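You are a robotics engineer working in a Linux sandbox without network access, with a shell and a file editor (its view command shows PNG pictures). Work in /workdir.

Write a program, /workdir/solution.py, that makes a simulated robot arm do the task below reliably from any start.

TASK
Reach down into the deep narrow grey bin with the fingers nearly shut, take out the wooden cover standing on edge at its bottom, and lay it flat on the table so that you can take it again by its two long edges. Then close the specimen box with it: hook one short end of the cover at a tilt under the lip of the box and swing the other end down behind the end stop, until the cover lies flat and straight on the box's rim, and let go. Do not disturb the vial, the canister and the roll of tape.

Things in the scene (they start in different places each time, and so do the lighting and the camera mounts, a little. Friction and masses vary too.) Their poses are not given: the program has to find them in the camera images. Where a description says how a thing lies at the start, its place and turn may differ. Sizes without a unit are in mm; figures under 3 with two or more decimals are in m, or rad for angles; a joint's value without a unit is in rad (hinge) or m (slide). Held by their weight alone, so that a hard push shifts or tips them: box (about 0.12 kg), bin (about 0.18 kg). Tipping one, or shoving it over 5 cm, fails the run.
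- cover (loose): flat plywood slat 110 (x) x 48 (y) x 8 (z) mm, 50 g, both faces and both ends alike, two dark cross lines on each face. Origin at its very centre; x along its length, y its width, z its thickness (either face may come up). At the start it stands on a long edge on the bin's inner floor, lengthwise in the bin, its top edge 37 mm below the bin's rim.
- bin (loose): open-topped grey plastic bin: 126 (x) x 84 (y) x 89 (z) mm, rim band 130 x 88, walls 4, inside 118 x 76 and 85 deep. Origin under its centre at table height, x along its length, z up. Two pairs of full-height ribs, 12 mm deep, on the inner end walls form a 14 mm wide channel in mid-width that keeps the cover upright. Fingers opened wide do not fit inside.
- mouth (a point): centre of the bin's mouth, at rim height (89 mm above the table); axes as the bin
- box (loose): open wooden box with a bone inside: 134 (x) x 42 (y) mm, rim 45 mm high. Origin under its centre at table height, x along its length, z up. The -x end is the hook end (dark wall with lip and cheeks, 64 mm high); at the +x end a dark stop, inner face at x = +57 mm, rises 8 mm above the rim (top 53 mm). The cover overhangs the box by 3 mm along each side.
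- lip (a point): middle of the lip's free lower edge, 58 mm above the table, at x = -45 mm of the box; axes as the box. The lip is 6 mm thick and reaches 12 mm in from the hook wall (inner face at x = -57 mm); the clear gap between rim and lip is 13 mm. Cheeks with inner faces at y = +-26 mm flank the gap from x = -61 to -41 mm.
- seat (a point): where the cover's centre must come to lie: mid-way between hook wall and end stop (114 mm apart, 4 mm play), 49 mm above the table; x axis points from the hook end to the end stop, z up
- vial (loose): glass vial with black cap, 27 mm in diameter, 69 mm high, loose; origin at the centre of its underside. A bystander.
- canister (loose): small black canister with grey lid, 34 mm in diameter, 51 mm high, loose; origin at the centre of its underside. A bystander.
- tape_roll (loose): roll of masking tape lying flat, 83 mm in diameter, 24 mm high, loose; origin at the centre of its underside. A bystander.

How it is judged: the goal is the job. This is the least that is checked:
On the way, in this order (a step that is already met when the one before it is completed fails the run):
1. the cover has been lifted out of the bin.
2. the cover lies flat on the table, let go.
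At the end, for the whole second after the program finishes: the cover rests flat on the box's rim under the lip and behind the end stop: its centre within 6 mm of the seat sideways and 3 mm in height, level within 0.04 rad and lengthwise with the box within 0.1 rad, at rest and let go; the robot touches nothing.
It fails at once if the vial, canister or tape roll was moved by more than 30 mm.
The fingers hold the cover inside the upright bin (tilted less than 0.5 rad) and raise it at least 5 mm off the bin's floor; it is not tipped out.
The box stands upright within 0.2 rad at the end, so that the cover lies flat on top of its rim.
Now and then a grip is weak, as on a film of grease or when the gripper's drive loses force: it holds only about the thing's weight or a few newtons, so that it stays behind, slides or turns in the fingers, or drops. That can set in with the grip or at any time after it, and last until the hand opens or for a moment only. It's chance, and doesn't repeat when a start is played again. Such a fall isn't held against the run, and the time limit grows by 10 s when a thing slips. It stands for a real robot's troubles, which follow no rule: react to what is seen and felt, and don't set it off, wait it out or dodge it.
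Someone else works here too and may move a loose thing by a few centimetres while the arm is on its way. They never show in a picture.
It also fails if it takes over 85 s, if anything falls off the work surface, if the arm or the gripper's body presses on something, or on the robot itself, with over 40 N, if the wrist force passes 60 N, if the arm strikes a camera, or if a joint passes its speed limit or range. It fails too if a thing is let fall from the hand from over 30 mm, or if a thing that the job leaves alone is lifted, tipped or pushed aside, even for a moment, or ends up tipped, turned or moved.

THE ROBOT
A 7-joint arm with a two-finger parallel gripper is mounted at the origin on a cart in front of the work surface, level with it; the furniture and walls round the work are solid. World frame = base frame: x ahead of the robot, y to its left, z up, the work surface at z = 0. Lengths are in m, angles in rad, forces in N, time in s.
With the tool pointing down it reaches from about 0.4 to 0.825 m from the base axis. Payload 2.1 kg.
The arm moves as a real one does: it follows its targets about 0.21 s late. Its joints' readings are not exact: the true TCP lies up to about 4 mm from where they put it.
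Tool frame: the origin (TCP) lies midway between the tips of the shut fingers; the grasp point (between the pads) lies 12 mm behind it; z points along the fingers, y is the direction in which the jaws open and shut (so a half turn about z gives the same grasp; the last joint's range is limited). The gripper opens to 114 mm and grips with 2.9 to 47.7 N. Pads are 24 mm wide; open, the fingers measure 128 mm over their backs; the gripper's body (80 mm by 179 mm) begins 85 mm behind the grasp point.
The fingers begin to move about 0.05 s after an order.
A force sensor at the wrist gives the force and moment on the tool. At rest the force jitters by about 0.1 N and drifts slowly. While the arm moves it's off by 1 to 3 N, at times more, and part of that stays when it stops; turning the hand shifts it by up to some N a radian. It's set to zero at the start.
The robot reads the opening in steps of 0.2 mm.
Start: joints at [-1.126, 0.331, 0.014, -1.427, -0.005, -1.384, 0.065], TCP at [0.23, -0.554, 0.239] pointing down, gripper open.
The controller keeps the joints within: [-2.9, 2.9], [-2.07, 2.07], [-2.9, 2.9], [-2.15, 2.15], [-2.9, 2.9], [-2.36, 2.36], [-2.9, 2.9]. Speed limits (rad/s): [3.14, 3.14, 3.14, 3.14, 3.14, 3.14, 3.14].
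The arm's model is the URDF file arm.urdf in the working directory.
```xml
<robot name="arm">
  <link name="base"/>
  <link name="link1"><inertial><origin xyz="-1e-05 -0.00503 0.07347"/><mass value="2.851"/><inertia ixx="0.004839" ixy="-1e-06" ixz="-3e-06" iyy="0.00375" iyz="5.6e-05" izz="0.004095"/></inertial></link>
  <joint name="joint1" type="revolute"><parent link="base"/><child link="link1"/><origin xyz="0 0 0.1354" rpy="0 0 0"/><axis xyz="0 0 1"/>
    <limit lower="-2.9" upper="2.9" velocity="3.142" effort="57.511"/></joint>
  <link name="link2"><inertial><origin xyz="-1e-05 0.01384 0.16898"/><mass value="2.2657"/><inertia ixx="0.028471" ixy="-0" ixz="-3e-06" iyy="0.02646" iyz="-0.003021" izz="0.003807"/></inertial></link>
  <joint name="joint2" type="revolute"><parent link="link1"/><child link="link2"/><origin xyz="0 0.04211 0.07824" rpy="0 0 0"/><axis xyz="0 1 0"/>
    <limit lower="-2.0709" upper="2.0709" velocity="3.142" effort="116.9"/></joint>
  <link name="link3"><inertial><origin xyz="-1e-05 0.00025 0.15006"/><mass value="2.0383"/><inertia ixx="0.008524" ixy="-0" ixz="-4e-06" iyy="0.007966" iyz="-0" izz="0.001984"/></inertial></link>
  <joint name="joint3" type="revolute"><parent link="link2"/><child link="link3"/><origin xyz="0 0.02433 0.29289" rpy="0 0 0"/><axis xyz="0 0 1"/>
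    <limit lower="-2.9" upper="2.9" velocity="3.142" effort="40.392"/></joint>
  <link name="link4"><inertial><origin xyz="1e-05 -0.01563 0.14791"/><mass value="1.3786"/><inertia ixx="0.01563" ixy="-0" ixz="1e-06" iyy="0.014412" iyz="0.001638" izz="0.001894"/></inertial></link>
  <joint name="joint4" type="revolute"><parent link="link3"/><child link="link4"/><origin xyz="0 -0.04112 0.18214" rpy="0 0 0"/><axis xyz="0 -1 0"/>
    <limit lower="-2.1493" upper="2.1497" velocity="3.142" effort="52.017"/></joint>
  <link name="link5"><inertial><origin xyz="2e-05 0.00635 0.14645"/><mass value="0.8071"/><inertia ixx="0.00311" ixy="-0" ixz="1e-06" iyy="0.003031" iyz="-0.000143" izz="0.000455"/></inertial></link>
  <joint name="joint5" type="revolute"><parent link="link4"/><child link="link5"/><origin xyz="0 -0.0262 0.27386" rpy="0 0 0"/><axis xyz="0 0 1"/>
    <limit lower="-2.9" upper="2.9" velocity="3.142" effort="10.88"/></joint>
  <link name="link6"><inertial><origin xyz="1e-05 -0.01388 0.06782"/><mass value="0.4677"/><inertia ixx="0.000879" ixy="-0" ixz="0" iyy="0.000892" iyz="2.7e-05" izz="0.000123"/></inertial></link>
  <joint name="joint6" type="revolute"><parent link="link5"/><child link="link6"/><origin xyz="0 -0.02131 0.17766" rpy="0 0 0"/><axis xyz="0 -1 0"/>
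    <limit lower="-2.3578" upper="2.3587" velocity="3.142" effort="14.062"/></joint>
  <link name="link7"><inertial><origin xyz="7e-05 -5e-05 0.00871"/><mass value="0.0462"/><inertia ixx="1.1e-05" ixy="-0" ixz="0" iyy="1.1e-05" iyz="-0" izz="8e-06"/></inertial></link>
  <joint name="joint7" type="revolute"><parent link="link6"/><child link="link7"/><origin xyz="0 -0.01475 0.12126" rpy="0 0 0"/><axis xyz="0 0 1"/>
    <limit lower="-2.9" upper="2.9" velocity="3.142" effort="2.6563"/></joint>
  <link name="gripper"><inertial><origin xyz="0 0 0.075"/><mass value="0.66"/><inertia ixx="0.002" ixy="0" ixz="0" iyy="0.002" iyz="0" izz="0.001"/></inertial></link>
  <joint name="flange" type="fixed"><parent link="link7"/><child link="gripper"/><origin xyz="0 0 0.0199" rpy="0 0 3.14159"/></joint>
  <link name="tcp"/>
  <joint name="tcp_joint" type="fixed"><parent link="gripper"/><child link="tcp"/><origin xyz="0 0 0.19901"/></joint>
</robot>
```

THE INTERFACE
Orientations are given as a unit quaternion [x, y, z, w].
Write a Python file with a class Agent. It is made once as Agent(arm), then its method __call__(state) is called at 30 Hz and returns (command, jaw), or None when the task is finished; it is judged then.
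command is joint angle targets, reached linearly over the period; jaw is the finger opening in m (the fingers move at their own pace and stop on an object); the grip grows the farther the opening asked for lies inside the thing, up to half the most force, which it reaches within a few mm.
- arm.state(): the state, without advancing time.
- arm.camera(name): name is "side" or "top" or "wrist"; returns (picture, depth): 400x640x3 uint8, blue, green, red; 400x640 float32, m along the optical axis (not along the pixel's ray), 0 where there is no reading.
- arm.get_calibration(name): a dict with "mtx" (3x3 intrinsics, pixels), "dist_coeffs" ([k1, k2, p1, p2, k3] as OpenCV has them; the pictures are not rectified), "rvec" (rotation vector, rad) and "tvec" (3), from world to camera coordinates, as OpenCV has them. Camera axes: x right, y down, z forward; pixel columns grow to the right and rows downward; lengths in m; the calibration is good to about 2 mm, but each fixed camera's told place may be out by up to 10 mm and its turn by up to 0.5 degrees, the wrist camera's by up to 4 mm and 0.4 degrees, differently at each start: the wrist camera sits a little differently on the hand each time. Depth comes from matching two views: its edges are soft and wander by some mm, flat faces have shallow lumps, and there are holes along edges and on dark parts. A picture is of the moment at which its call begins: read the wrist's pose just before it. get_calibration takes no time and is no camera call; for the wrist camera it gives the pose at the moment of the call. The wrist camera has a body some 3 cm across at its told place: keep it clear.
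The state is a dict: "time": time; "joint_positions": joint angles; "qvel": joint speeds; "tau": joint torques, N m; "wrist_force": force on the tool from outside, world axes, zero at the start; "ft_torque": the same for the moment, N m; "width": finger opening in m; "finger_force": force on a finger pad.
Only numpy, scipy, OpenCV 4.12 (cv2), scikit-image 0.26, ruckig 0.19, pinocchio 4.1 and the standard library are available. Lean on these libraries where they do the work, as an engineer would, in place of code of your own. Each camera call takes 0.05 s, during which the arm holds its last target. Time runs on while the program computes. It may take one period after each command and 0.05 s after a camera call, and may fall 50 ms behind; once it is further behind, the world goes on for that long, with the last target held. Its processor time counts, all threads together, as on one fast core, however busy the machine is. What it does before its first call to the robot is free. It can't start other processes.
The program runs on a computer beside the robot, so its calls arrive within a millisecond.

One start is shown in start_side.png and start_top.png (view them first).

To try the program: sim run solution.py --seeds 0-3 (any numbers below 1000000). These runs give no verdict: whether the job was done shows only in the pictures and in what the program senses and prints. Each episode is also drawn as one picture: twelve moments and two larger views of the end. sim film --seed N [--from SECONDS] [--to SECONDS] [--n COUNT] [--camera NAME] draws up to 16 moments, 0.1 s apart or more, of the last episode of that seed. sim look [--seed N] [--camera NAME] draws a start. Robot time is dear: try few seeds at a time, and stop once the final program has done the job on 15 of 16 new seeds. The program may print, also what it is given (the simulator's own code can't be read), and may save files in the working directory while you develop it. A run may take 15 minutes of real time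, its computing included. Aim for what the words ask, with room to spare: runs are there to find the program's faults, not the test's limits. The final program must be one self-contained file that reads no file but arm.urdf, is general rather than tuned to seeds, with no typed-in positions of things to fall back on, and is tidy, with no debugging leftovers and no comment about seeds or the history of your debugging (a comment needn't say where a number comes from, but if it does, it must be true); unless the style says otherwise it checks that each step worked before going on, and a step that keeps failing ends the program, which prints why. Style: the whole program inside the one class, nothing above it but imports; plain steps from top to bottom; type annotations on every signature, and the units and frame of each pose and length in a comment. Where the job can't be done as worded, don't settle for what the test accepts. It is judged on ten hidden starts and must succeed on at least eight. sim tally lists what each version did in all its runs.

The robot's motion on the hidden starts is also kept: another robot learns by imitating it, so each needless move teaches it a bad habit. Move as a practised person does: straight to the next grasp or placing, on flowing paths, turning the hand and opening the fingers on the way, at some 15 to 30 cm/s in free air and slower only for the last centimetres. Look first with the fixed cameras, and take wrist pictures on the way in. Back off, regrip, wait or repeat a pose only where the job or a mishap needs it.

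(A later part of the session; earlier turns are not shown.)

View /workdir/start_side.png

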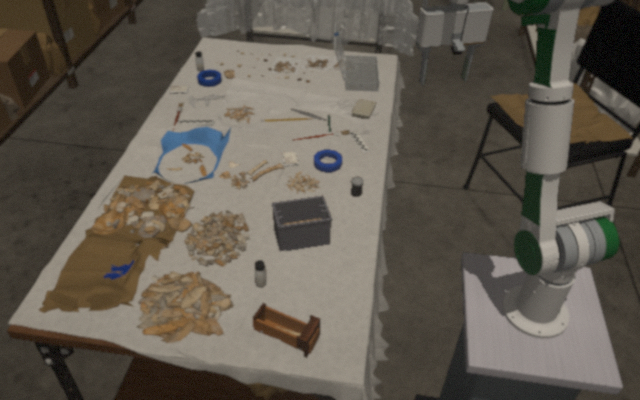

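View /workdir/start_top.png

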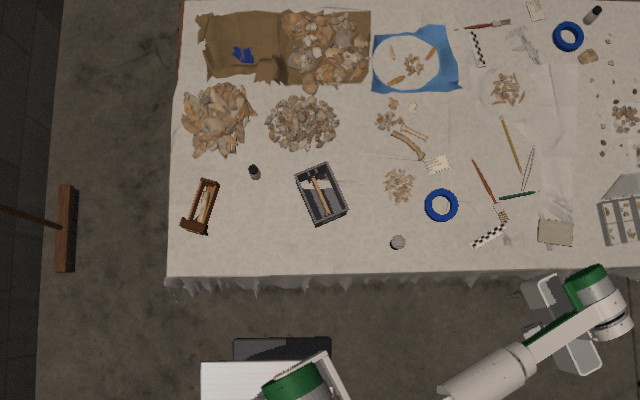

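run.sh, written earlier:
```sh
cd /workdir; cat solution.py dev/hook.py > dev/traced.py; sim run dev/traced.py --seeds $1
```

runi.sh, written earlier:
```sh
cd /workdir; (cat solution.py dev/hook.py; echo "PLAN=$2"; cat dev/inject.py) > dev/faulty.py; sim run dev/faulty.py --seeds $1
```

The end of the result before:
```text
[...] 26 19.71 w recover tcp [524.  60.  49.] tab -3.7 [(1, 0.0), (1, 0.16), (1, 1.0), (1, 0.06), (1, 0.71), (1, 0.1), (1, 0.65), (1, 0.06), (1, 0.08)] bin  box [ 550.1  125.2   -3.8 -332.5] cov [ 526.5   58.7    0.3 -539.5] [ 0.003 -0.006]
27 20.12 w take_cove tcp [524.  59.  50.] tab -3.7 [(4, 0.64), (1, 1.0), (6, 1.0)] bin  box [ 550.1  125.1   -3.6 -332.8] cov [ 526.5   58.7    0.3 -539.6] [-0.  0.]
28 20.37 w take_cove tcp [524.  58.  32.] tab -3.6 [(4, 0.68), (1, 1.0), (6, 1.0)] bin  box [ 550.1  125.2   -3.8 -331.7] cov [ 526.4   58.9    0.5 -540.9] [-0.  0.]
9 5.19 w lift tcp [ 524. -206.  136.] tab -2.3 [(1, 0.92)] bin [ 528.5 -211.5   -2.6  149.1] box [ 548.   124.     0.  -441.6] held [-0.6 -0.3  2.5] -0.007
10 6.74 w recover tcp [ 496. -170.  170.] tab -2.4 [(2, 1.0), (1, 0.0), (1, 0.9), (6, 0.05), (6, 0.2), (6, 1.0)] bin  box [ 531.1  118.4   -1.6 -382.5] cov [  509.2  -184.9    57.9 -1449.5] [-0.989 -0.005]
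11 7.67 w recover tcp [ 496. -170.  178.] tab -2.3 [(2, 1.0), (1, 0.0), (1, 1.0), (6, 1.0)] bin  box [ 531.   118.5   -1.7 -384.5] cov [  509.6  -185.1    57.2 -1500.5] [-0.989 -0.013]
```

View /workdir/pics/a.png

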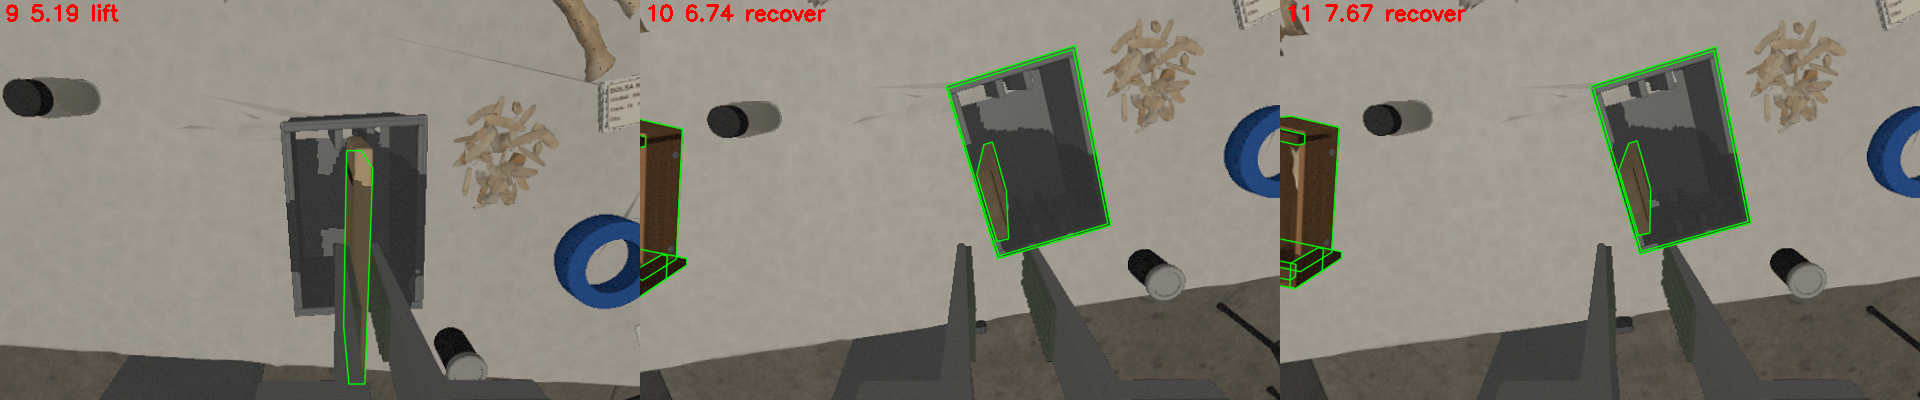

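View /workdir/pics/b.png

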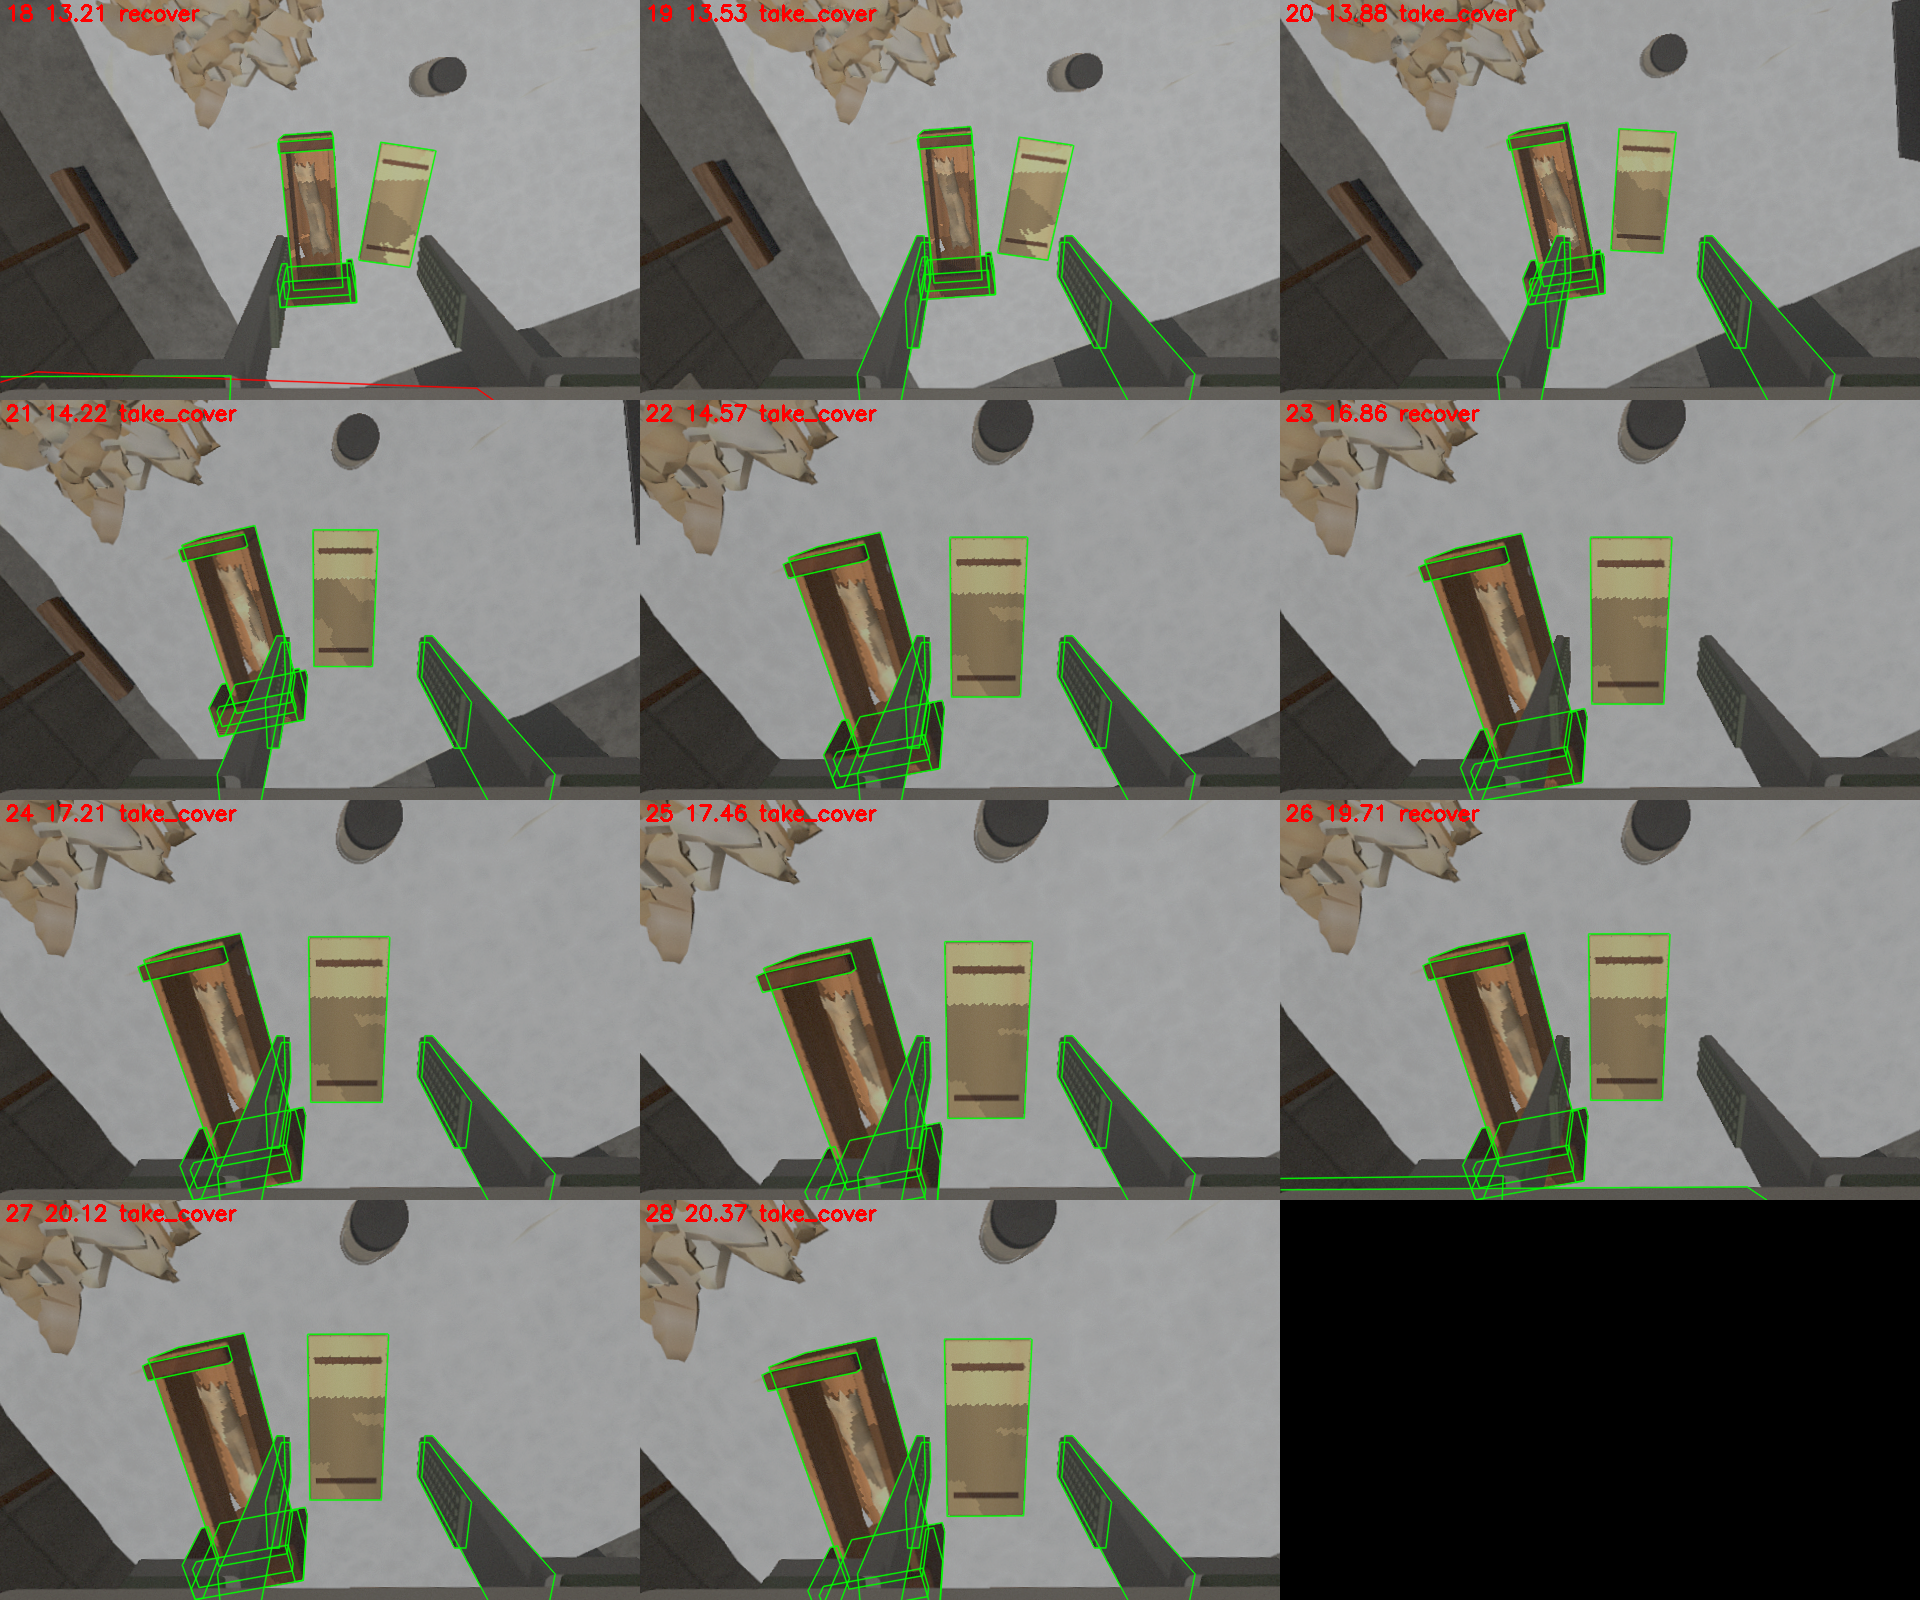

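```bash
cd /workdir && wc -l solution.py && sed -n 1,520p solution.py
```

```bash
cd /workdir && ls . dev && cat dev/run.sh dev/runi.sh dev/hook.py dev/ed.py && sim tally | tail -30
```

```text
1074 solution.py
import itertools
from types import SimpleNamespace
from typing import Any, Callable, Iterator, Sequence

import cv2
import numpy as np
import pinocchio as pin
import ruckig
from scipy.spatial.transform import Rotation


class Agent:
    """Takes the cover out of the bin, lays it flat, takes it again and closes the box with it.

    Lengths are in m, angles in rad, forces in N and times in s unless a comment says otherwise.
    A pose is a 4x4 matrix in the world frame (z = 0 on the table) unless a comment names another frame.
    The steps are generators: each bare yield lets one control period pass. A step that finds
    that it has not worked raises RuntimeError and is tried again.
    """

    PERIOD = 1 / 30  # s
    TRIES = 5  # per step
    FAST, MEDIUM, SLOW = 0.28, 0.16, 0.05  # m/s of the TCP
    FORCE_LIMIT = 14.0  # N at the wrist, taken for a collision
    STICTION = np.array([0.002, 0.0033, 0.001, 0.0038, 0, 0, 0])  # rad by which friction holds back each joint
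    SERVO_TIME = 0.25  # s in which the joints' servos make up for a change in friction

    LENGTH, WIDTH, THICKNESS = 0.110, 0.048, 0.008  # m, the cover along its x, y and z
    BIN_FLOOR, BIN_RIM = 0.004, 0.089  # m above the table
    BOX_RIM, BOX_TOP = 0.045, 0.064  # m above the table
    OVERHEAD = 0.145  # m, a height of the TCP from which to look, clear of everything
    CLOTH = 0.0023  # m, how far the smooth cloth shows above the level on which things rest

    NARROW_JAW, WIDE_JAW = 0.026, 0.066  # m, openings round the cover's faces and round its long edges
    PINCH_DEPTH = 0.022  # m, how far the fingertips reach down over the standing cover
    TIP_GAP = 0.0012  # m, from the lying cover's underside up to the fingertips
    LEAN = 0.6  # rad from upright, at which the cover is set on the table
    HOOK_TILT = 0.15  # rad, at which the cover goes under the lip
    HOOK_GAP = 0.0018  # m, from the box's rim up to the cover's low end while it slides in

    # Blocks as (x0, x1, y0, y1, z0, z1) in mm, each in its thing's own frame.
    COVER_BLOCKS = [(-55, 55, -24, 24, -4, 4)]
    BIN_BLOCKS = [(-63, 63, -42, 42, 3, 89), (-65, 65, -44, 44, 82, 89)]
    BIN_WALLS = [(-65, 65, -44, -38, 0, 89), (-65, 65, 38, 44, 0, 89), (-65, -59, -44, 44, 0, 89),
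                 (59, 65, -44, 44, 0, 89), (-59, -47, -10, 10, 0, 89), (47, 59, -10, 10, 0, 89)]
    BOX_BLOCKS = [(-60, 66.8, -20.8, 20.8, 3, 45), (-64.2, -57, -30.5, 30.5, 3, 64), (-57, -45, -26, 26, 58, 64),
                  (-64.2, -41.2, 26, 30.5, 31, 64), (-64.2, -41.2, -30.5, -26, 31, 64), (57.2, 64.8, -20.6, 20.6, 45, 53)]
    BOX_WALLS = [(-60, 67, -21, -17, 0, 45), (-60, 67, 17, 21, 0, 45), (-65, -44, -31, 31, 0, 64),
                 (57, 66, -21, 21, 0, 53), (-60, 60, -21, 21, 0, 15)]

    # Spots where the depth picture is read, as (x, y, z) in mm and the outward normal, in the same frames.
    COVER_SPOTS = ([(x, y, 4 * side, 0, 0, side) for x in range(-48, 49, 8) for y in range(-16, 17, 8) for side in (1, -1)]
                   + [(x, 24 * side, 0, 0, side, 0) for x in range(-48, 49, 4) for side in (1, -1)])
    BOX_SPOTS = ([(x, y, 64, 0, 0, 1) for x in (-58, -55, -52) for y in range(-24, 25, 4)]
                 + [(61, y, 53, 0, 0, 1) for y in range(-16, 17, 2)])

    # Points (mm) that need room: on the gripper's body and on the open fingers, in the tool frame,
    # and on the table, in the frame of the place where the cover is laid.
    BODY_PROBES = ([(x, y, -97) for x in (-40, -13, 13, 40) for y in range(-90, 91, 30)]
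                   + [(x, y, z) for x in (-40, -13, 13, 40) for y in (-90, 90) for z in (-125, -155, -185)])
    FINGER_PROBES = [(0, side * (40 + back / 3), -back) for back in range(0, 91, 22) for side in (1, -1)]
    SITE_PROBES = [(x, y, 0) for x in range(-54, 55, 27) for y in range(-36, 37, 24)]

    FEWEST_POINTS = 25  # of a silhouette, for a fit to be tried

    CELL = 0.004  # m, side of a cell of the height map
    TIER = 0.02  # m, the step in which its heights are graded
    MAP_CORNER = np.array([0.2, -0.64])  # m, world x and y of the map's first cell
    MAP_SHAPE = (176, 320)  # cells along world x and y: what the arm can reach of the table

    DOWN = np.diag([1.0, -1.0, -1.0, 1.0])  # turns a frame with z up into the tool's frame, fingers down
    FLIPS = [np.diag([a, b, a * b, 1.0]) for a in (1, -1) for b in (1, -1)]  # turns that leave the cover as it looks

    def __init__(self, arm: Any) -> None:
        cv2.setNumThreads(1)
        self.arm = arm
        self.model = pin.buildModelFromUrdf("arm.urdf")
        self.data = self.model.createData()
        self.tcp = self.model.getFrameId("tcp")
        self.planner = ruckig.Ruckig(1)
        self.trials = np.random.default_rng(0).uniform(-2, 2, (1500, 6))  # trial offsets of a fit, in sigmas
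        self.trials[0] = 0
        self.grips = self.list_grips()
        self.rectifiers = {}
        self.looked = 0.0  # s, when the last picture was taken

        self.state = arm.state()
        self.joints = np.array(self.state["joint_positions"])  # rad, the last planned ones
        self.friction = np.zeros(7)  # rad, each joint's stiction signed by its direction of travel
        self.absorbed = np.zeros(7)  # rad, the part of it that the servos have made up for
        self.jaw = self.state["width"]  # m, the opening asked for
        self.goal = self.coordinates(self.forward(self.joints))  # where the strokes under way will end
        self.strokes = []
        self.force_bias = np.zeros(3)  # N, world axes

        # The wrist camera's pose in the tool frame, as told and as corrected by the look of the fingers.
        self.told_mount = np.linalg.inv(self.forward(self.joints)) @ self.camera_pose(arm.get_calibration("wrist"))
        self.mount = self.told_mount
        self.mount_weight = 0.0
        self.table = 0.0  # m, the table's height near the hand, as the joint readings have it
        self.heights = np.full(self.MAP_SHAPE, np.nan, np.float32)  # m; 0 on bare cloth, NaN off the table

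        self.bin = self.box = self.cover = None  # poses
        self.bin_found = self.box_found = False  # by the wrist camera, when it last had them in view
        self.held = None  # the cover's pose in the tool frame while it is in the hand
        self.grip_width = 0.0  # m, the opening on the held cover
        self.script = self.job()

    def __call__(self, state: dict) -> tuple[np.ndarray, float] | None:
        self.state = state
        try:
            next(self.script)
        except StopIteration:
            return None
        for stroke in self.strokes:
            stroke.time += self.PERIOD
        self.strokes = [stroke for stroke in self.strokes if stroke.time < stroke.profile.duration]
        joints = self.inverse(self.goal - self.remaining(), self.joints)

        # A joint that turns back sticks for a moment, so its target is led until the servo catches up.
        self.friction = np.clip(self.friction + 5 * (joints - self.joints), -self.STICTION, self.STICTION)
        lead = self.friction - self.absorbed
        self.absorbed += lead * self.PERIOD / self.SERVO_TIME
        self.joints = joints
        return joints + lead, self.jaw

    # ---------------------------------------------------------------- the job

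    def job(self) -> Iterator[None]:
        try:
            self.survey()
            yield from self.insist(self.lay_out)
            yield from self.insist(self.close_box)
            print("The box is closed.")
        except RuntimeError as trouble:
            print(f"Giving up: {trouble}.")

    def insist(self, step: Callable[[], Iterator[None]]) -> Iterator[None]:
        """Runs a step until it works, backing off and looking for the cover after each mishap."""
        for attempt in range(self.TRIES):
            try:
                if attempt:
                    yield from self.recover()
                yield from step()
                return
            except RuntimeError as trouble:
                print(f"{self.state['time']:.1f} s, {step.__name__}: {trouble}")
                height = (self.goal - self.remaining())[2]
                self.halt()
                self.goal[2] = max(self.goal[2], height)
                reason = trouble
        raise RuntimeError(f"{step.__name__} failed {self.TRIES} times, last because {reason}")

    def survey(self) -> None:
        """Finds the bin and the box with the top camera."""
        view = self.look("top")
        self.bin = self.search(view, self.BIN_WALLS, np.arange(0, np.pi, 0.1))
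        if self.bin is None:
            raise RuntimeError("the top camera does not show the bin")
        rim = self.cells(self.move(self.bin, 1.1 * self.solid(self.BIN_BLOCKS)[1])[:, :2])
        cv2.fillConvexPoly(view.heights, cv2.convexHull(np.int32(rim[:, ::-1])), 0)
        self.box = self.search(view, self.BOX_WALLS, np.arange(-np.pi, np.pi, 0.1))
        if self.box is None:
            raise RuntimeError("the top camera does not show the box")
        self.cover = self.cover_in_bin()

    def lay_out(self) -> Iterator[None]:
        """Takes the cover from where it is and leaves it flat on the table."""
        if self.held is None:
            if self.lies_on_table():
                return
            yield from self.take_cover()
        yield from self.lay_down()
        if not self.lies_on_table():
            raise RuntimeError("the cover does not lie flat on the table")

    def close_box(self) -> Iterator[None]:
        """Takes the cover by its long edges and leaves it seated on the box."""
        if self.held is None and self.is_seated():
            return
        if self.held is None:
            yield from self.take_cover()
        if not self.can_hook():
            yield from self.lay_out()
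            yield from self.take_cover()
        if not self.is_under_lip():
            yield from self.carry_to_box()
        yield from self.hook_and_swing()
        yield from self.let_go()
        if not self.is_seated():
            raise RuntimeError("the cover is not seated")

    def take_cover(self) -> Iterator[None]:
        """Grips the cover: by its faces if it stands, by its long edges if it lies."""
        in_bin = self.is_in_bin()
        from_overhead = in_bin or self.hand()[2, 3] > self.BIN_RIM + 0.03

        def glance(view: SimpleNamespace) -> None:
            self.calibrate(view)
            self.track_box(view)

        def watch(view: SimpleNamespace) -> None:
            self.calibrate(view)
            if in_bin:
                self.track_bin(view)
            else:
                self.track_cover(view)
            self.track_box(view)

        def above() -> np.ndarray:
            grasp = self.cover @ self.choose_grip().pose
            back = (self.OVERHEAD - grasp[2, 3]) / -grasp[2, 2] if from_overhead else 0  # m along the fingers
            return grasp @ self.pose(z=-max(back, 0.035))

        if self.distance(above()) > 0.25:
            yield from self.approach(above, glance, self.FAST, near=0.25, every=0.7)
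        self.jaw = self.choose_grip().opening
        if not self.is_lined_up():
            yield from self.approach(above, watch, self.FAST, near=0.04 if from_overhead else 0.01)
        if in_bin and not self.bin_found:
            raise RuntimeError("the bin is not where it was")

        grip = self.choose_grip()
        self.jaw = grip.opening
        while abs(self.state["width"] - grip.opening) > 0.02:
            yield from self.tick()
        yield from self.close_in(lambda: self.cover @ grip.pose, watch, self.MEDIUM if from_overhead else 0.1, near=0.02)
        yield from self.settle(0.002)

        self.jaw = max(grip.size - 0.01, 0.0)
        yield from self.wait_for_fingers()
        if abs(self.state["width"] - grip.size) > 0.002:
            raise RuntimeError("the fingers did not close on the cover")
        self.held = self.square_in_jaws(np.linalg.inv(self.hand()) @ self.cover, grip.size == self.THICKNESS)
        self.grip_width = self.state["width"]

    def lay_down(self) -> Iterator[None]:
        """Carries the cover to a free place, sets it down and lowers it on to its face."""
        pinched = self.is_pinched()
        self.look("top")
        site, side = self.choose_site()
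        lean = self.LEAN if pinched else 0.0

        def set_down() -> np.ndarray:
            # The cover's pose over the site: flat, or leaning with its low edge on the site's border.
            border = self.pose(y=-side * self.WIDTH / 2, z=self.table + 0.0015)
            raised = self.pose(roll=side * (np.pi / 2 - lean) * pinched)
            cover = site @ border @ raised @ self.pose(y=side * self.WIDTH / 2, z=self.THICKNESS / 2)
            tool = self.tool_for(cover, site @ self.pose(roll=-side * lean))
            lowest = self.move(tool, self.hand_points(self.grip_width))[:, 2].min()
            return self.pose(z=max(self.table + 0.002 - lowest, 0)) @ tool

        def above() -> np.ndarray:
            return self.pose(z=height - set_down()[2, 3]) @ set_down()

        def watch(view: SimpleNamespace) -> None:
            nonlocal site, side
            self.track_box_and_cover(view)
            if self.clearance(self.room(), site[None, :2, 3], self.yaw(site), side) < 0.007:
                site, side = self.choose_site()

        height = yield from self.lift(site)
        yield from self.approach(above, watch, self.FAST, near=0.05)
        yield from self.close_in(lambda: self.pose(z=0.008) @ set_down(), watch, self.MEDIUM, near=0.02)
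        self.aim(set_down(), self.SLOW)
        yield from self.settle(0.0015, until_touch=True)

        site = self.pose(z=self.table) @ site
        self.held = None
        self.cover = site @ self.pose(z=self.THICKNESS / 2)
        self.jaw = self.WIDE_JAW
        if pinched:
            # The cover sinks with the lower finger as the hand opens, then slips off its tip.
            yield from self.pause(0.25)
            self.aim(self.drawn_back(site, side), self.SLOW)
            yield from self.travel(0.001)
        else:
            yield from self.wait_for_fingers()
        self.aim(site @ self.pose(z=0.04) @ self.DOWN, self.MEDIUM)
        yield from self.travel(0.0)
        view = self.look("wrist")
        self.calibrate(view)
        self.track_cover(view)
        self.track_box(view)

    def drawn_back(self, site: np.ndarray, side: int) -> np.ndarray:
        """The tool's pose with the lower fingertip just above the table and just clear of the laid cover."""
        fingertip = self.pose(y=side * (self.WIDTH / 2 + 0.008), z=0.0075, roll=-side * self.LEAN)
        return site @ fingertip @ self.pose(y=-side * self.WIDE_JAW / 2) @ self.DOWN

    def lift(self, destination: np.ndarray) -> Iterator[None]:
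        """Raises the cover until it clears all on the way to a pose; returns the TCP's height to carry it at."""
        hand = self.hand()
        cover = hand @ self.held
        hang = hand[2, 3] - self.move(cover, self.solid(self.COVER_BLOCKS)[0])[:, 2].min()  # m below the TCP
        if self.is_in_bin():
            off_centre = (np.linalg.inv(self.bin) @ cover)[:2, 3]  # m, bin frame
            if abs(off_centre).max() < 0.006:
                self.aim(self.pose(*-self.bin[:3, :2] @ off_centre) @ self.target(), self.SLOW)
        way = np.zeros(self.MAP_SHAPE, np.uint8)
        ends = [tuple(int(i) for i in self.cells(pose[:2, 3])[::-1]) for pose in (hand, destination)]
        cv2.line(way, *ends, 1, int(0.15 / self.CELL))
        tallest = np.clip(np.nanmax(self.heights[way > 0], initial=0), self.BOX_TOP, self.BIN_RIM)
        height = max(tallest + max(hang, 0) + 0.025, hand[2, 3])
        self.aim(self.pose(z=height - hand[2, 3]) @ self.target(), 0.2)
        yield from self.travel(0.035 if hang < 0.01 else 0.018)
        return height

    def hooked(self, x: float, gap: float, tilt: float) -> np.ndarray:
        """The tool's pose that puts the cover's low end at x along the box, a gap above the rim, at a tilt."""
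        if not self.can_hook():
            raise RuntimeError("the cover has turned or slid too far in the fingers")
        low_end = self.box @ self.pose(x=x, z=self.BOX_RIM + gap, pitch=-tilt)
        return self.tool_for(low_end @ self.pose(x=self.LENGTH / 2, z=self.THICKNESS / 2), low_end)

    def carry_to_box(self) -> Iterator[None]:
        """Brings the tilted cover's low end down to just above the rim, in front of the cheeks."""
        height = yield from self.lift(self.box)
        gap = height - self.BOX_RIM - 0.008  # m, of the low end above the rim
        yield from self.approach(lambda: self.hooked(-0.026, gap, self.HOOK_TILT), self.track_box_and_cover,
                                 self.FAST, near=0.012, every=0.3)
        if not self.box_found:
            raise RuntimeError("the box is not where it was")
        yield from self.close_in(lambda: self.hooked(-0.026, self.HOOK_GAP, self.HOOK_TILT),
                                 self.track_box_and_cover, 0.08, near=0.005)

    def hook_and_swing(self) -> Iterator[None]:
        """Slides the low end under the lip and swings the other end down behind the end stop."""
        self.aim(self.hooked(-0.0547, self.HOOK_GAP, self.HOOK_TILT), self.SLOW)
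        yield from self.travel(0.0005)
        yield from self.close_in(lambda: self.hooked(-0.0554, 0.0005, 0.0), self.track_box_and_cover,
                                 self.SLOW, near=0.0045, turn_rate=0.25)
        if not self.is_under_lip():
            raise RuntimeError("the cover's end is not under the lip")
        yield from self.settle(0.0005, until_touch=True)

    def let_go(self) -> Iterator[None]:
        """Opens the hand, rises clear and looks at the box and the cover."""
        self.cover = self.hand() @ self.held
        self.held = None
        self.jaw = self.WIDE_JAW
        yield from self.pause(0.15)
        self.aim(self.pose(z=0.06) @ self.target(), self.MEDIUM)
        yield from self.settle(0.005)
        view = self.look("wrist")
        self.track_cover(view)
        self.track_box(view)

    def recover(self) -> Iterator[None]:
        """Backs off after a mishap and, if the hand is empty, finds the cover again."""
        yield from self.pause(0.2)
        if self.held is not None:
            if not self.is_under_lip():
                yield from self.lift(self.target())
                if self.distance(self.box) < 0.15:
                    # Aside, so that the cover no longer hides the box.
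                    self.aim(self.target() @ self.pose(x=-0.03, y=0.08), self.FAST)
                yield from self.settle(0.01)
            self.track_box_and_cover(self.look("wrist"))
            return
        self.jaw = self.NARROW_JAW if self.state["width"] < self.NARROW_JAW + 0.002 else self.WIDE_JAW
        yield from self.wait_for_fingers()
        x, y, z, yaw = self.goal[:4]
        near = (x, y, max(z, min(self.cover[2, 3] + 0.04, z + 0.05)))
        overhead = [(*place, max(z, self.OVERHEAD)) for place in ((x, y), self.bin[:2, 3], self.box[:2, 3])]
        for place in [near] + overhead:
            self.aim(self.pose(*place, yaw) @ self.DOWN, self.FAST)
            yield from self.settle(0.01)
            view = self.look("wrist")
            self.follow_bin(view)
            if self.find_cover(view):
                self.track_box(view)
                break
        else:
            raise RuntimeError("the cover is nowhere to be seen")
        if self.goal[2] < self.OVERHEAD - 0.01 and not self.is_seated() and not self.is_lined_up():
            self.aim(self.pose(*overhead[0], yaw) @ self.DOWN, self.FAST)
            yield from self.settle(0.015)

    # ---------------------------------------------------------------- where the cover is

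    def cover_pose(self) -> np.ndarray:
        return self.cover if self.held is None else self.hand() @ self.held

    def cover_in_bin(self) -> np.ndarray:
        """The cover's pose when it stands in the bin's channel."""
        return self.bin @ self.pose(z=self.BIN_FLOOR + self.WIDTH / 2, roll=np.pi / 2)

    def is_pinched(self) -> bool:
        """Whether the held cover is held by its faces."""
        return abs(self.held[1, 2]) > 0.7

    def can_hook(self) -> bool:
        """Whether the held cover is held by its long edges, about level and near its middle."""
        return self.is_under_lip() or (not self.is_pinched() and abs(self.held[2, 0]) < 0.4 and abs(self.held[0, 3]) < 0.02)

    def is_lined_up(self) -> bool:
        """Whether the hand can go straight along its fingers to the grasp."""
        ends = np.array([(-self.LENGTH / 2, 0, 0), (self.LENGTH / 2, 0, 0)])
        grasp = self.cover @ self.choose_grip().pose
        offsets = self.move(np.linalg.inv(grasp) @ self.hand(), ends) - ends  # m, tool frame
        return (abs(offsets[:, :2]).max(0) < [0.012, 0.007]).all() and np.ptp(offsets[:, 2]) < 0.02

    def is_in_bin(self) -> bool:
        x, y, z = (np.linalg.inv(self.bin) @ self.cover_pose())[:3, 3]
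        return abs(x) < 0.06 and abs(y) < 0.04 and z < self.BIN_RIM

    def lies_on_table(self) -> bool:
        return abs(self.cover[2, 2]) > np.cos(0.06) and self.cover[2, 3] < self.table + self.THICKNESS

    def is_under_lip(self, cover: np.ndarray | None = None) -> bool:
        cover = np.linalg.inv(self.box) @ (self.cover_pose() if cover is None else cover)
        x, y, z = cover[:3, 3] - np.sign(cover[0, 0]) * cover[:3, 0] * self.LENGTH / 2  # m, box frame
        return -0.06 < x < -0.042 and abs(y) < 0.006 and self.BOX_RIM < z < 0.056

    def is_seated(self) -> bool:
        cover = np.linalg.inv(self.box) @ self.cover
        x, y, z = cover[:3, 3] - [0, 0, self.BOX_RIM + self.THICKNESS / 2]  # m from the seat, box frame
        return np.hypot(x, y) < 0.005 and abs(z) < 0.0025 and np.hypot(*cover[:2, 2]) < 0.035 and abs(cover[1, 0]) < 0.08

    # ---------------------------------------------------------------- grips and places

    def list_grips(self) -> list[SimpleNamespace]:
        """The ways to hold the cover. Each has the tool's pose in the cover's frame, the cover's size (m) between
        the jaws, the opening (m) to go in with, and a cost that is 0 for a square grip at the middle."""
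        # The turn that puts the gripped side up, the half height and size of the cover so turned,
        # the roomy opening, and the depths to which the fingertips may reach.
        kinds = [(self.pose(roll=np.pi / 2), self.WIDTH / 2, self.THICKNESS, self.NARROW_JAW, (self.PINCH_DEPTH, 0.015, 0.01)),
                 (self.pose(), self.THICKNESS / 2, self.WIDTH, self.WIDE_JAW, (self.THICKNESS - self.TIP_GAP, 0.004))]
        grips = []
        for (turn, half, size, opening, depths), flip in itertools.product(kinds, self.FLIPS):
            for depth, along, pitch, narrower in itertools.product(
                    depths, np.linspace(-0.045, 0.045, 7), np.linspace(-0.6, 0.6, 5), (0, 0.009)):
                grips.append(SimpleNamespace(
                    pose=flip @ turn @ self.pose(along, 0, half - depth, pitch=pitch) @ self.DOWN, size=size,
                    opening=opening - narrower,
                    cost=abs(along) / 0.03 + abs(pitch) / 0.25 + 2 * (1 - depth / depths[0]) + narrower / 0.02))
        return grips

    def choose_grip(self) -> SimpleNamespace:
        """The plainest grip on the cover for which the hand has room and need not tilt or turn far."""
        tools = self.cover @ np.array([grip.pose for grip in self.grips])
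        heading = self.cover[:2, 3] / np.linalg.norm(self.cover[:2, 3])
        if self.distance(self.cover) < 0.18:
            heading += self.target()[:2, 0]
        tilts = np.arccos(np.clip(-tools[:, 2, 2], -1, 1))
        costs = np.array([grip.cost for grip in self.grips]) + 2 * tilts
        costs[(tilts > 0.75) | (tools[:, :2, 0] @ heading < 0)] = np.inf
        for index in np.argsort(costs)[:np.isfinite(costs).sum()]:
            if self.has_room(tools[index], self.grips[index].opening):
                return self.grips[index]
        raise RuntimeError("the fingers have no room round the cover")

    def has_room(self, tool: np.ndarray, opening: float) -> bool:
        """Whether the hand at a pose is clear of the table, the bin, the box and whatever else is mapped."""
        points = self.move(tool, self.hand_points(opening))
        if points[:, 2].min() < min(self.table, self.cover[2, 3] - self.THICKNESS / 2):
            return False
        if (self.inside(points, self.bin, self.BIN_WALLS, 0.0015) | self.inside(points, self.box, self.BOX_BLOCKS, 0.0015)).any():
            return False
        known = (self.inside(points, self.bin, self.BIN_BLOCKS, 0.025) | self.inside(points, self.box, self.BOX_BLOCKS, 0.025)
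                 | self.inside(points, self.cover, self.COVER_BLOCKS, 0.025))
        mapped = self.heights[tuple(self.cells(points[:, :2]).T)]
        return not (~known & (mapped > np.maximum(points[:, 2] - 0.005, 0.025))).any()

    def hand_points(self, width: float) -> np.ndarray:
        """Points (m, tool frame) on the fingers at an opening and on the face of the gripper's body."""
        x, share, back = np.reshape(np.meshgrid((-0.012, 0, 0.012), (0, 0.5, 1), np.arange(0, 0.097, 0.006)), (3, -1))
        finger = np.c_[x, width / 2 + share * (0.007 + 0.045 * back), -back]
        return np.vstack([finger, finger * [1, -1, 1], np.array(self.BODY_PROBES) / 1000])

    def inside(self, points: np.ndarray, pose: np.ndarray, blocks: list, margin: float) -> np.ndarray:
        """Which points lie within a margin (m) of the blocks of a thing at a pose."""
        points, bounds = self.move(np.linalg.inv(pose), points)[:, None], np.array(blocks) / 1000
        return ((points > bounds[:, ::2] - margin) & (points < bounds[:, 1::2] + margin)).all(2).any(1)

    def square_in_jaws(self, held: np.ndarray, pinched: bool) -> np.ndarray:
        """A cover's pose in the tool frame after the jaws have centred and squared it."""
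        length = held[:3, 0] * np.copysign(1, held[0, 0])
        squared = self.pose(held[0, 3], 0, held[2, 3], pitch=np.arctan2(-length[2], length[0])) @ self.DOWN
        return squared @ self.pose(roll=np.pi / 2 * pinched)

    def tool_for(self, cover: np.ndarray, upright: np.ndarray) -> np.ndarray:
        """The tool's pose that puts the held cover at a pose, or at one that looks the same.

        Of these it takes the one nearest to pointing down the z axis of the pose `upright`.
        """
        tools = [cover @ flip @ np.linalg.inv(self.held) for flip in self.FLIPS]
        outward = cover[:2, 3] / np.linalg.norm(cover[:2, 3])
        return max(tools, key=lambda tool: -4 * tool[:3, 2] @ upright[:3, 2] + tool[:2, 0] @ (outward + 0.6 * upright[:2, 0]))

    def choose_site(self) -> tuple[np.ndarray, int]:
        """A pose on bare cloth to lay the cover at, and the side (along its y) to which the hand leans."""
        room = self.room()
        hand, box = self.hand()[:2, 3], self.box[:2, 3]
        places = np.argwhere(room[0, ::3, ::3] > 0.04) * 3 * self.CELL + self.MAP_CORNER  # m, world x and y
        detour = np.linalg.norm(places - hand, axis=1) + np.linalg.norm(places - box, axis=1)
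        reach = np.linalg.norm(places, axis=1)
        nearest = np.argsort(np.where((reach > 0.42) & (reach < 0.72), detour, np.inf))[:300]
        places, detour = places[nearest], detour[nearest]

        best = (np.inf, None, 0)
        for side, yaw in itertools.product((1, -1), np.arctan2(*(hand + box)[::-1]) + np.linspace(-1.4, 1.4, 15)):
            clearance = self.clearance(room, places, yaw, side)
            wrist = places + (self.drawn_back(self.pose(yaw=yaw), side) @ [0, 0, -0.34, 1])[:2]  # m, under joint 6
            turning = abs(yaw - self.goal[3]) + abs((yaw - self.yaw(self.box) + np.pi / 2) % np.pi - np.pi / 2)
            cost = detour + 0.08 * turning - 8 * np.minimum(clearance, 0.032)
            cost[(clearance < 0.012) | (abs(np.linalg.norm(wrist, axis=1) - 0.66) > 0.19)] = np.inf
            if cost.min(initial=np.inf) < best[0]:
                best = (cost.min(), self.pose(*places[cost.argmin()], yaw=yaw), side)
        if best[1] is None:
            raise RuntimeError("there is no free place to lay the cover")
        return best[1], best[2]

    def room(self) -> np.ndarray:
        """Maps of the distance (m) to anything but bare cloth, and to anything over 1, 2 and 3 tiers high."""
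        blocked = [~(self.heights == 0)] + [self.heights > self.TIER * tier for tier in (1, 2, 3)]
        return np.array([cv2.distanceTransform(np.uint8(~cells), cv2.DIST_L2, 3) for cells in blocked]) * self.CELL

    def clearance(self, room: np.ndarray, places: np.ndarray, yaw: float, side: int) -> np.ndarray:
```

```text
.:
arm.urdf
data
dev
pics
solution.py
start_side.png
start_top.png

dev:
binshift.py
common.py
ed.py
explore.py
faulty.py
fric.py
grab.py
hook.py
ident.py
inject.py
margins.py
off.py
p1.py
p2.py
p3.py
p4.py
p5.py
path.py
plot.py
run.sh
runi.sh
shape.py
shape2.py
show.py
t5.py
traced.py
v.py
v2.py
v3.py
v4.py
v5.py
v6.py
v7.py
cd /workdir; cat solution.py dev/hook.py > dev/traced.py; sim run dev/traced.py --seeds $1
cd /workdir; (cat solution.py dev/hook.py; echo "PLAN=$2"; cat dev/inject.py) > dev/faulty.py; sim run dev/faulty.py --seeds $1

import pickle, time, traceback
Base = Agent
class Rec:
    def __init__(s, arm, pics): s.arm=arm; s.pics=pics
    def state(s): return s.arm.state()
    def get_calibration(s,n): return s.arm.get_calibration(n)
    def camera(s,n):
        st=s.arm.state();c=s.arm.get_calibration(n);im,z=s.arm.camera(n)
        s.pics.append(dict(n=n,s=st,c=c,im=im,z=z,fits=[]));return im,z
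class Agent(Base):
    def __init__(s, arm):
        s.pics=[];s.log=[];s.ev=[]
        super().__init__(Rec(arm,s.pics))
        s.tag='%05d'%(int(abs(arm.get_calibration('top')['tvec'].sum())*1e7)%100000)
        for n in 'take_cover lay_down lift carry_to_box hook_and_swing let_go recover'.split():
            setattr(s,n,s.wrap(n,getattr(s,n)))
    def wrap(s,n,f):
        def g(*a):
            s.ev.append((round(s.state['time'],1),n));return (yield from f(*a))
        return g
    def look(s,n):
        if s.pics: s.snap()
        v=super().look(n);s.pics[-1].update(camera=v.camera,table=s.table,mount=s.mount,blockers=v.blockers,phase=s.ev[-1][1] if s.ev else '');return v
    def snap(s): s.pics[-1].setdefault('after',dict(bin=s.bin,box=s.box,cover=s.cover,held=s.held,mount=s.mount,heights=s.heights.copy() if s.pics[-1]['n']=='top' else None))
    def choose_site(s):
        r=super().choose_site();s.pics[-1]['site']=r;return r
    def fit(s,view,parts,guess,*a):
        p,q=super().fit(view,parts,guess,*a);s.pics[-1]['fits'].append((parts,np.linalg.inv(view.camera)@p,q));return p,q
    def __call__(s,st):
        try: r=super().__call__(st)
        except Exception: traceback.print_exc();print(traceback.format_exc());r=None
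        if s.pics: s.snap()
        s.log.append((st,s.joints.copy(),s.jaw if r is None else r[1]))
        if r is None or (len(s.log)%300==0 and len(s.log)>1500):
            pass
        if r is None:
            for k in range(0,len(s.pics),25): pickle.dump(s.pics[k:k+25],open(f'/workdir/data/r{s.tag}_{k:03d}.pkl','wb'))
            pickle.dump((s.log,len(s.pics),s.ev),open(f'/workdir/data/r{s.tag}.pkl','wb'))
            print(s.tag,' '.join(f'{t}:{n}' for t,n in s.ev))
            if s.cover is not None and s.box is not None:
                c=np.linalg.inv(s.box)@s.cover;print('seat mm',((c[:3,3]-[0,0,.049])*1000).round(1),'tilt',c[:2,2].round(3),'yaw',round(c[1,0],3),'mount',(pin.log6(np.linalg.inv(s.told_mount)@s.mount).vector*1000).round(1))
        return r
class Ed:
    def __init__(s): s.s=open('/workdir/solution.py').read()
    def R(s,a,b):
        assert s.s.count(a)>=1,a
        s.s=s.s.replace(a,b)
    def B(s,a,b,new):
        i=s.s.index(a);j=s.s.index(b,i);s.s=s.s[:i]+new+s.s[j:]
    def save(s): open('/workdir/solution.py','w').write(s.s)
version 1, dev/grab.py: 8 runs, on seeds 0-7; peak wrist force 0 N, highest fall 0 mm, largest shift of a thing to be left alone 0 mm
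version 2, dev/explore.py: 1 runs, on seeds 0; peak wrist force 12 N, highest fall 0 mm, largest shift of a thing to be left alone 0 mm
version 3, dev/traced.py: 2 runs, on seeds 0-1; peak wrist force 7 N, highest fall 0 mm, largest shift of a thing to be left alone 3 mm
version 4, dev/traced.py: 3 runs, on seeds 0-2; peak wrist force 2 N, highest fall 1 mm, largest shift of a thing to be left alone 3 mm
version 5, dev/traced.py: 6 runs, on seeds 1-6; peak wrist force 2 N, highest fall 1 mm, largest shift of a thing to be left alone 0 mm
version 6, dev/faulty.py: 6 runs, on seeds 0-5; peak wrist force 38 N, highest fall 87 mm, largest shift of a thing to be left alone 52 mm
version 7, dev/faulty.py: 7 runs, on seeds 0-6; peak wrist force 7 N, highest fall 83 mm, largest shift of a thing to be left alone 1 mm
The program as it stands hasn't run.
```

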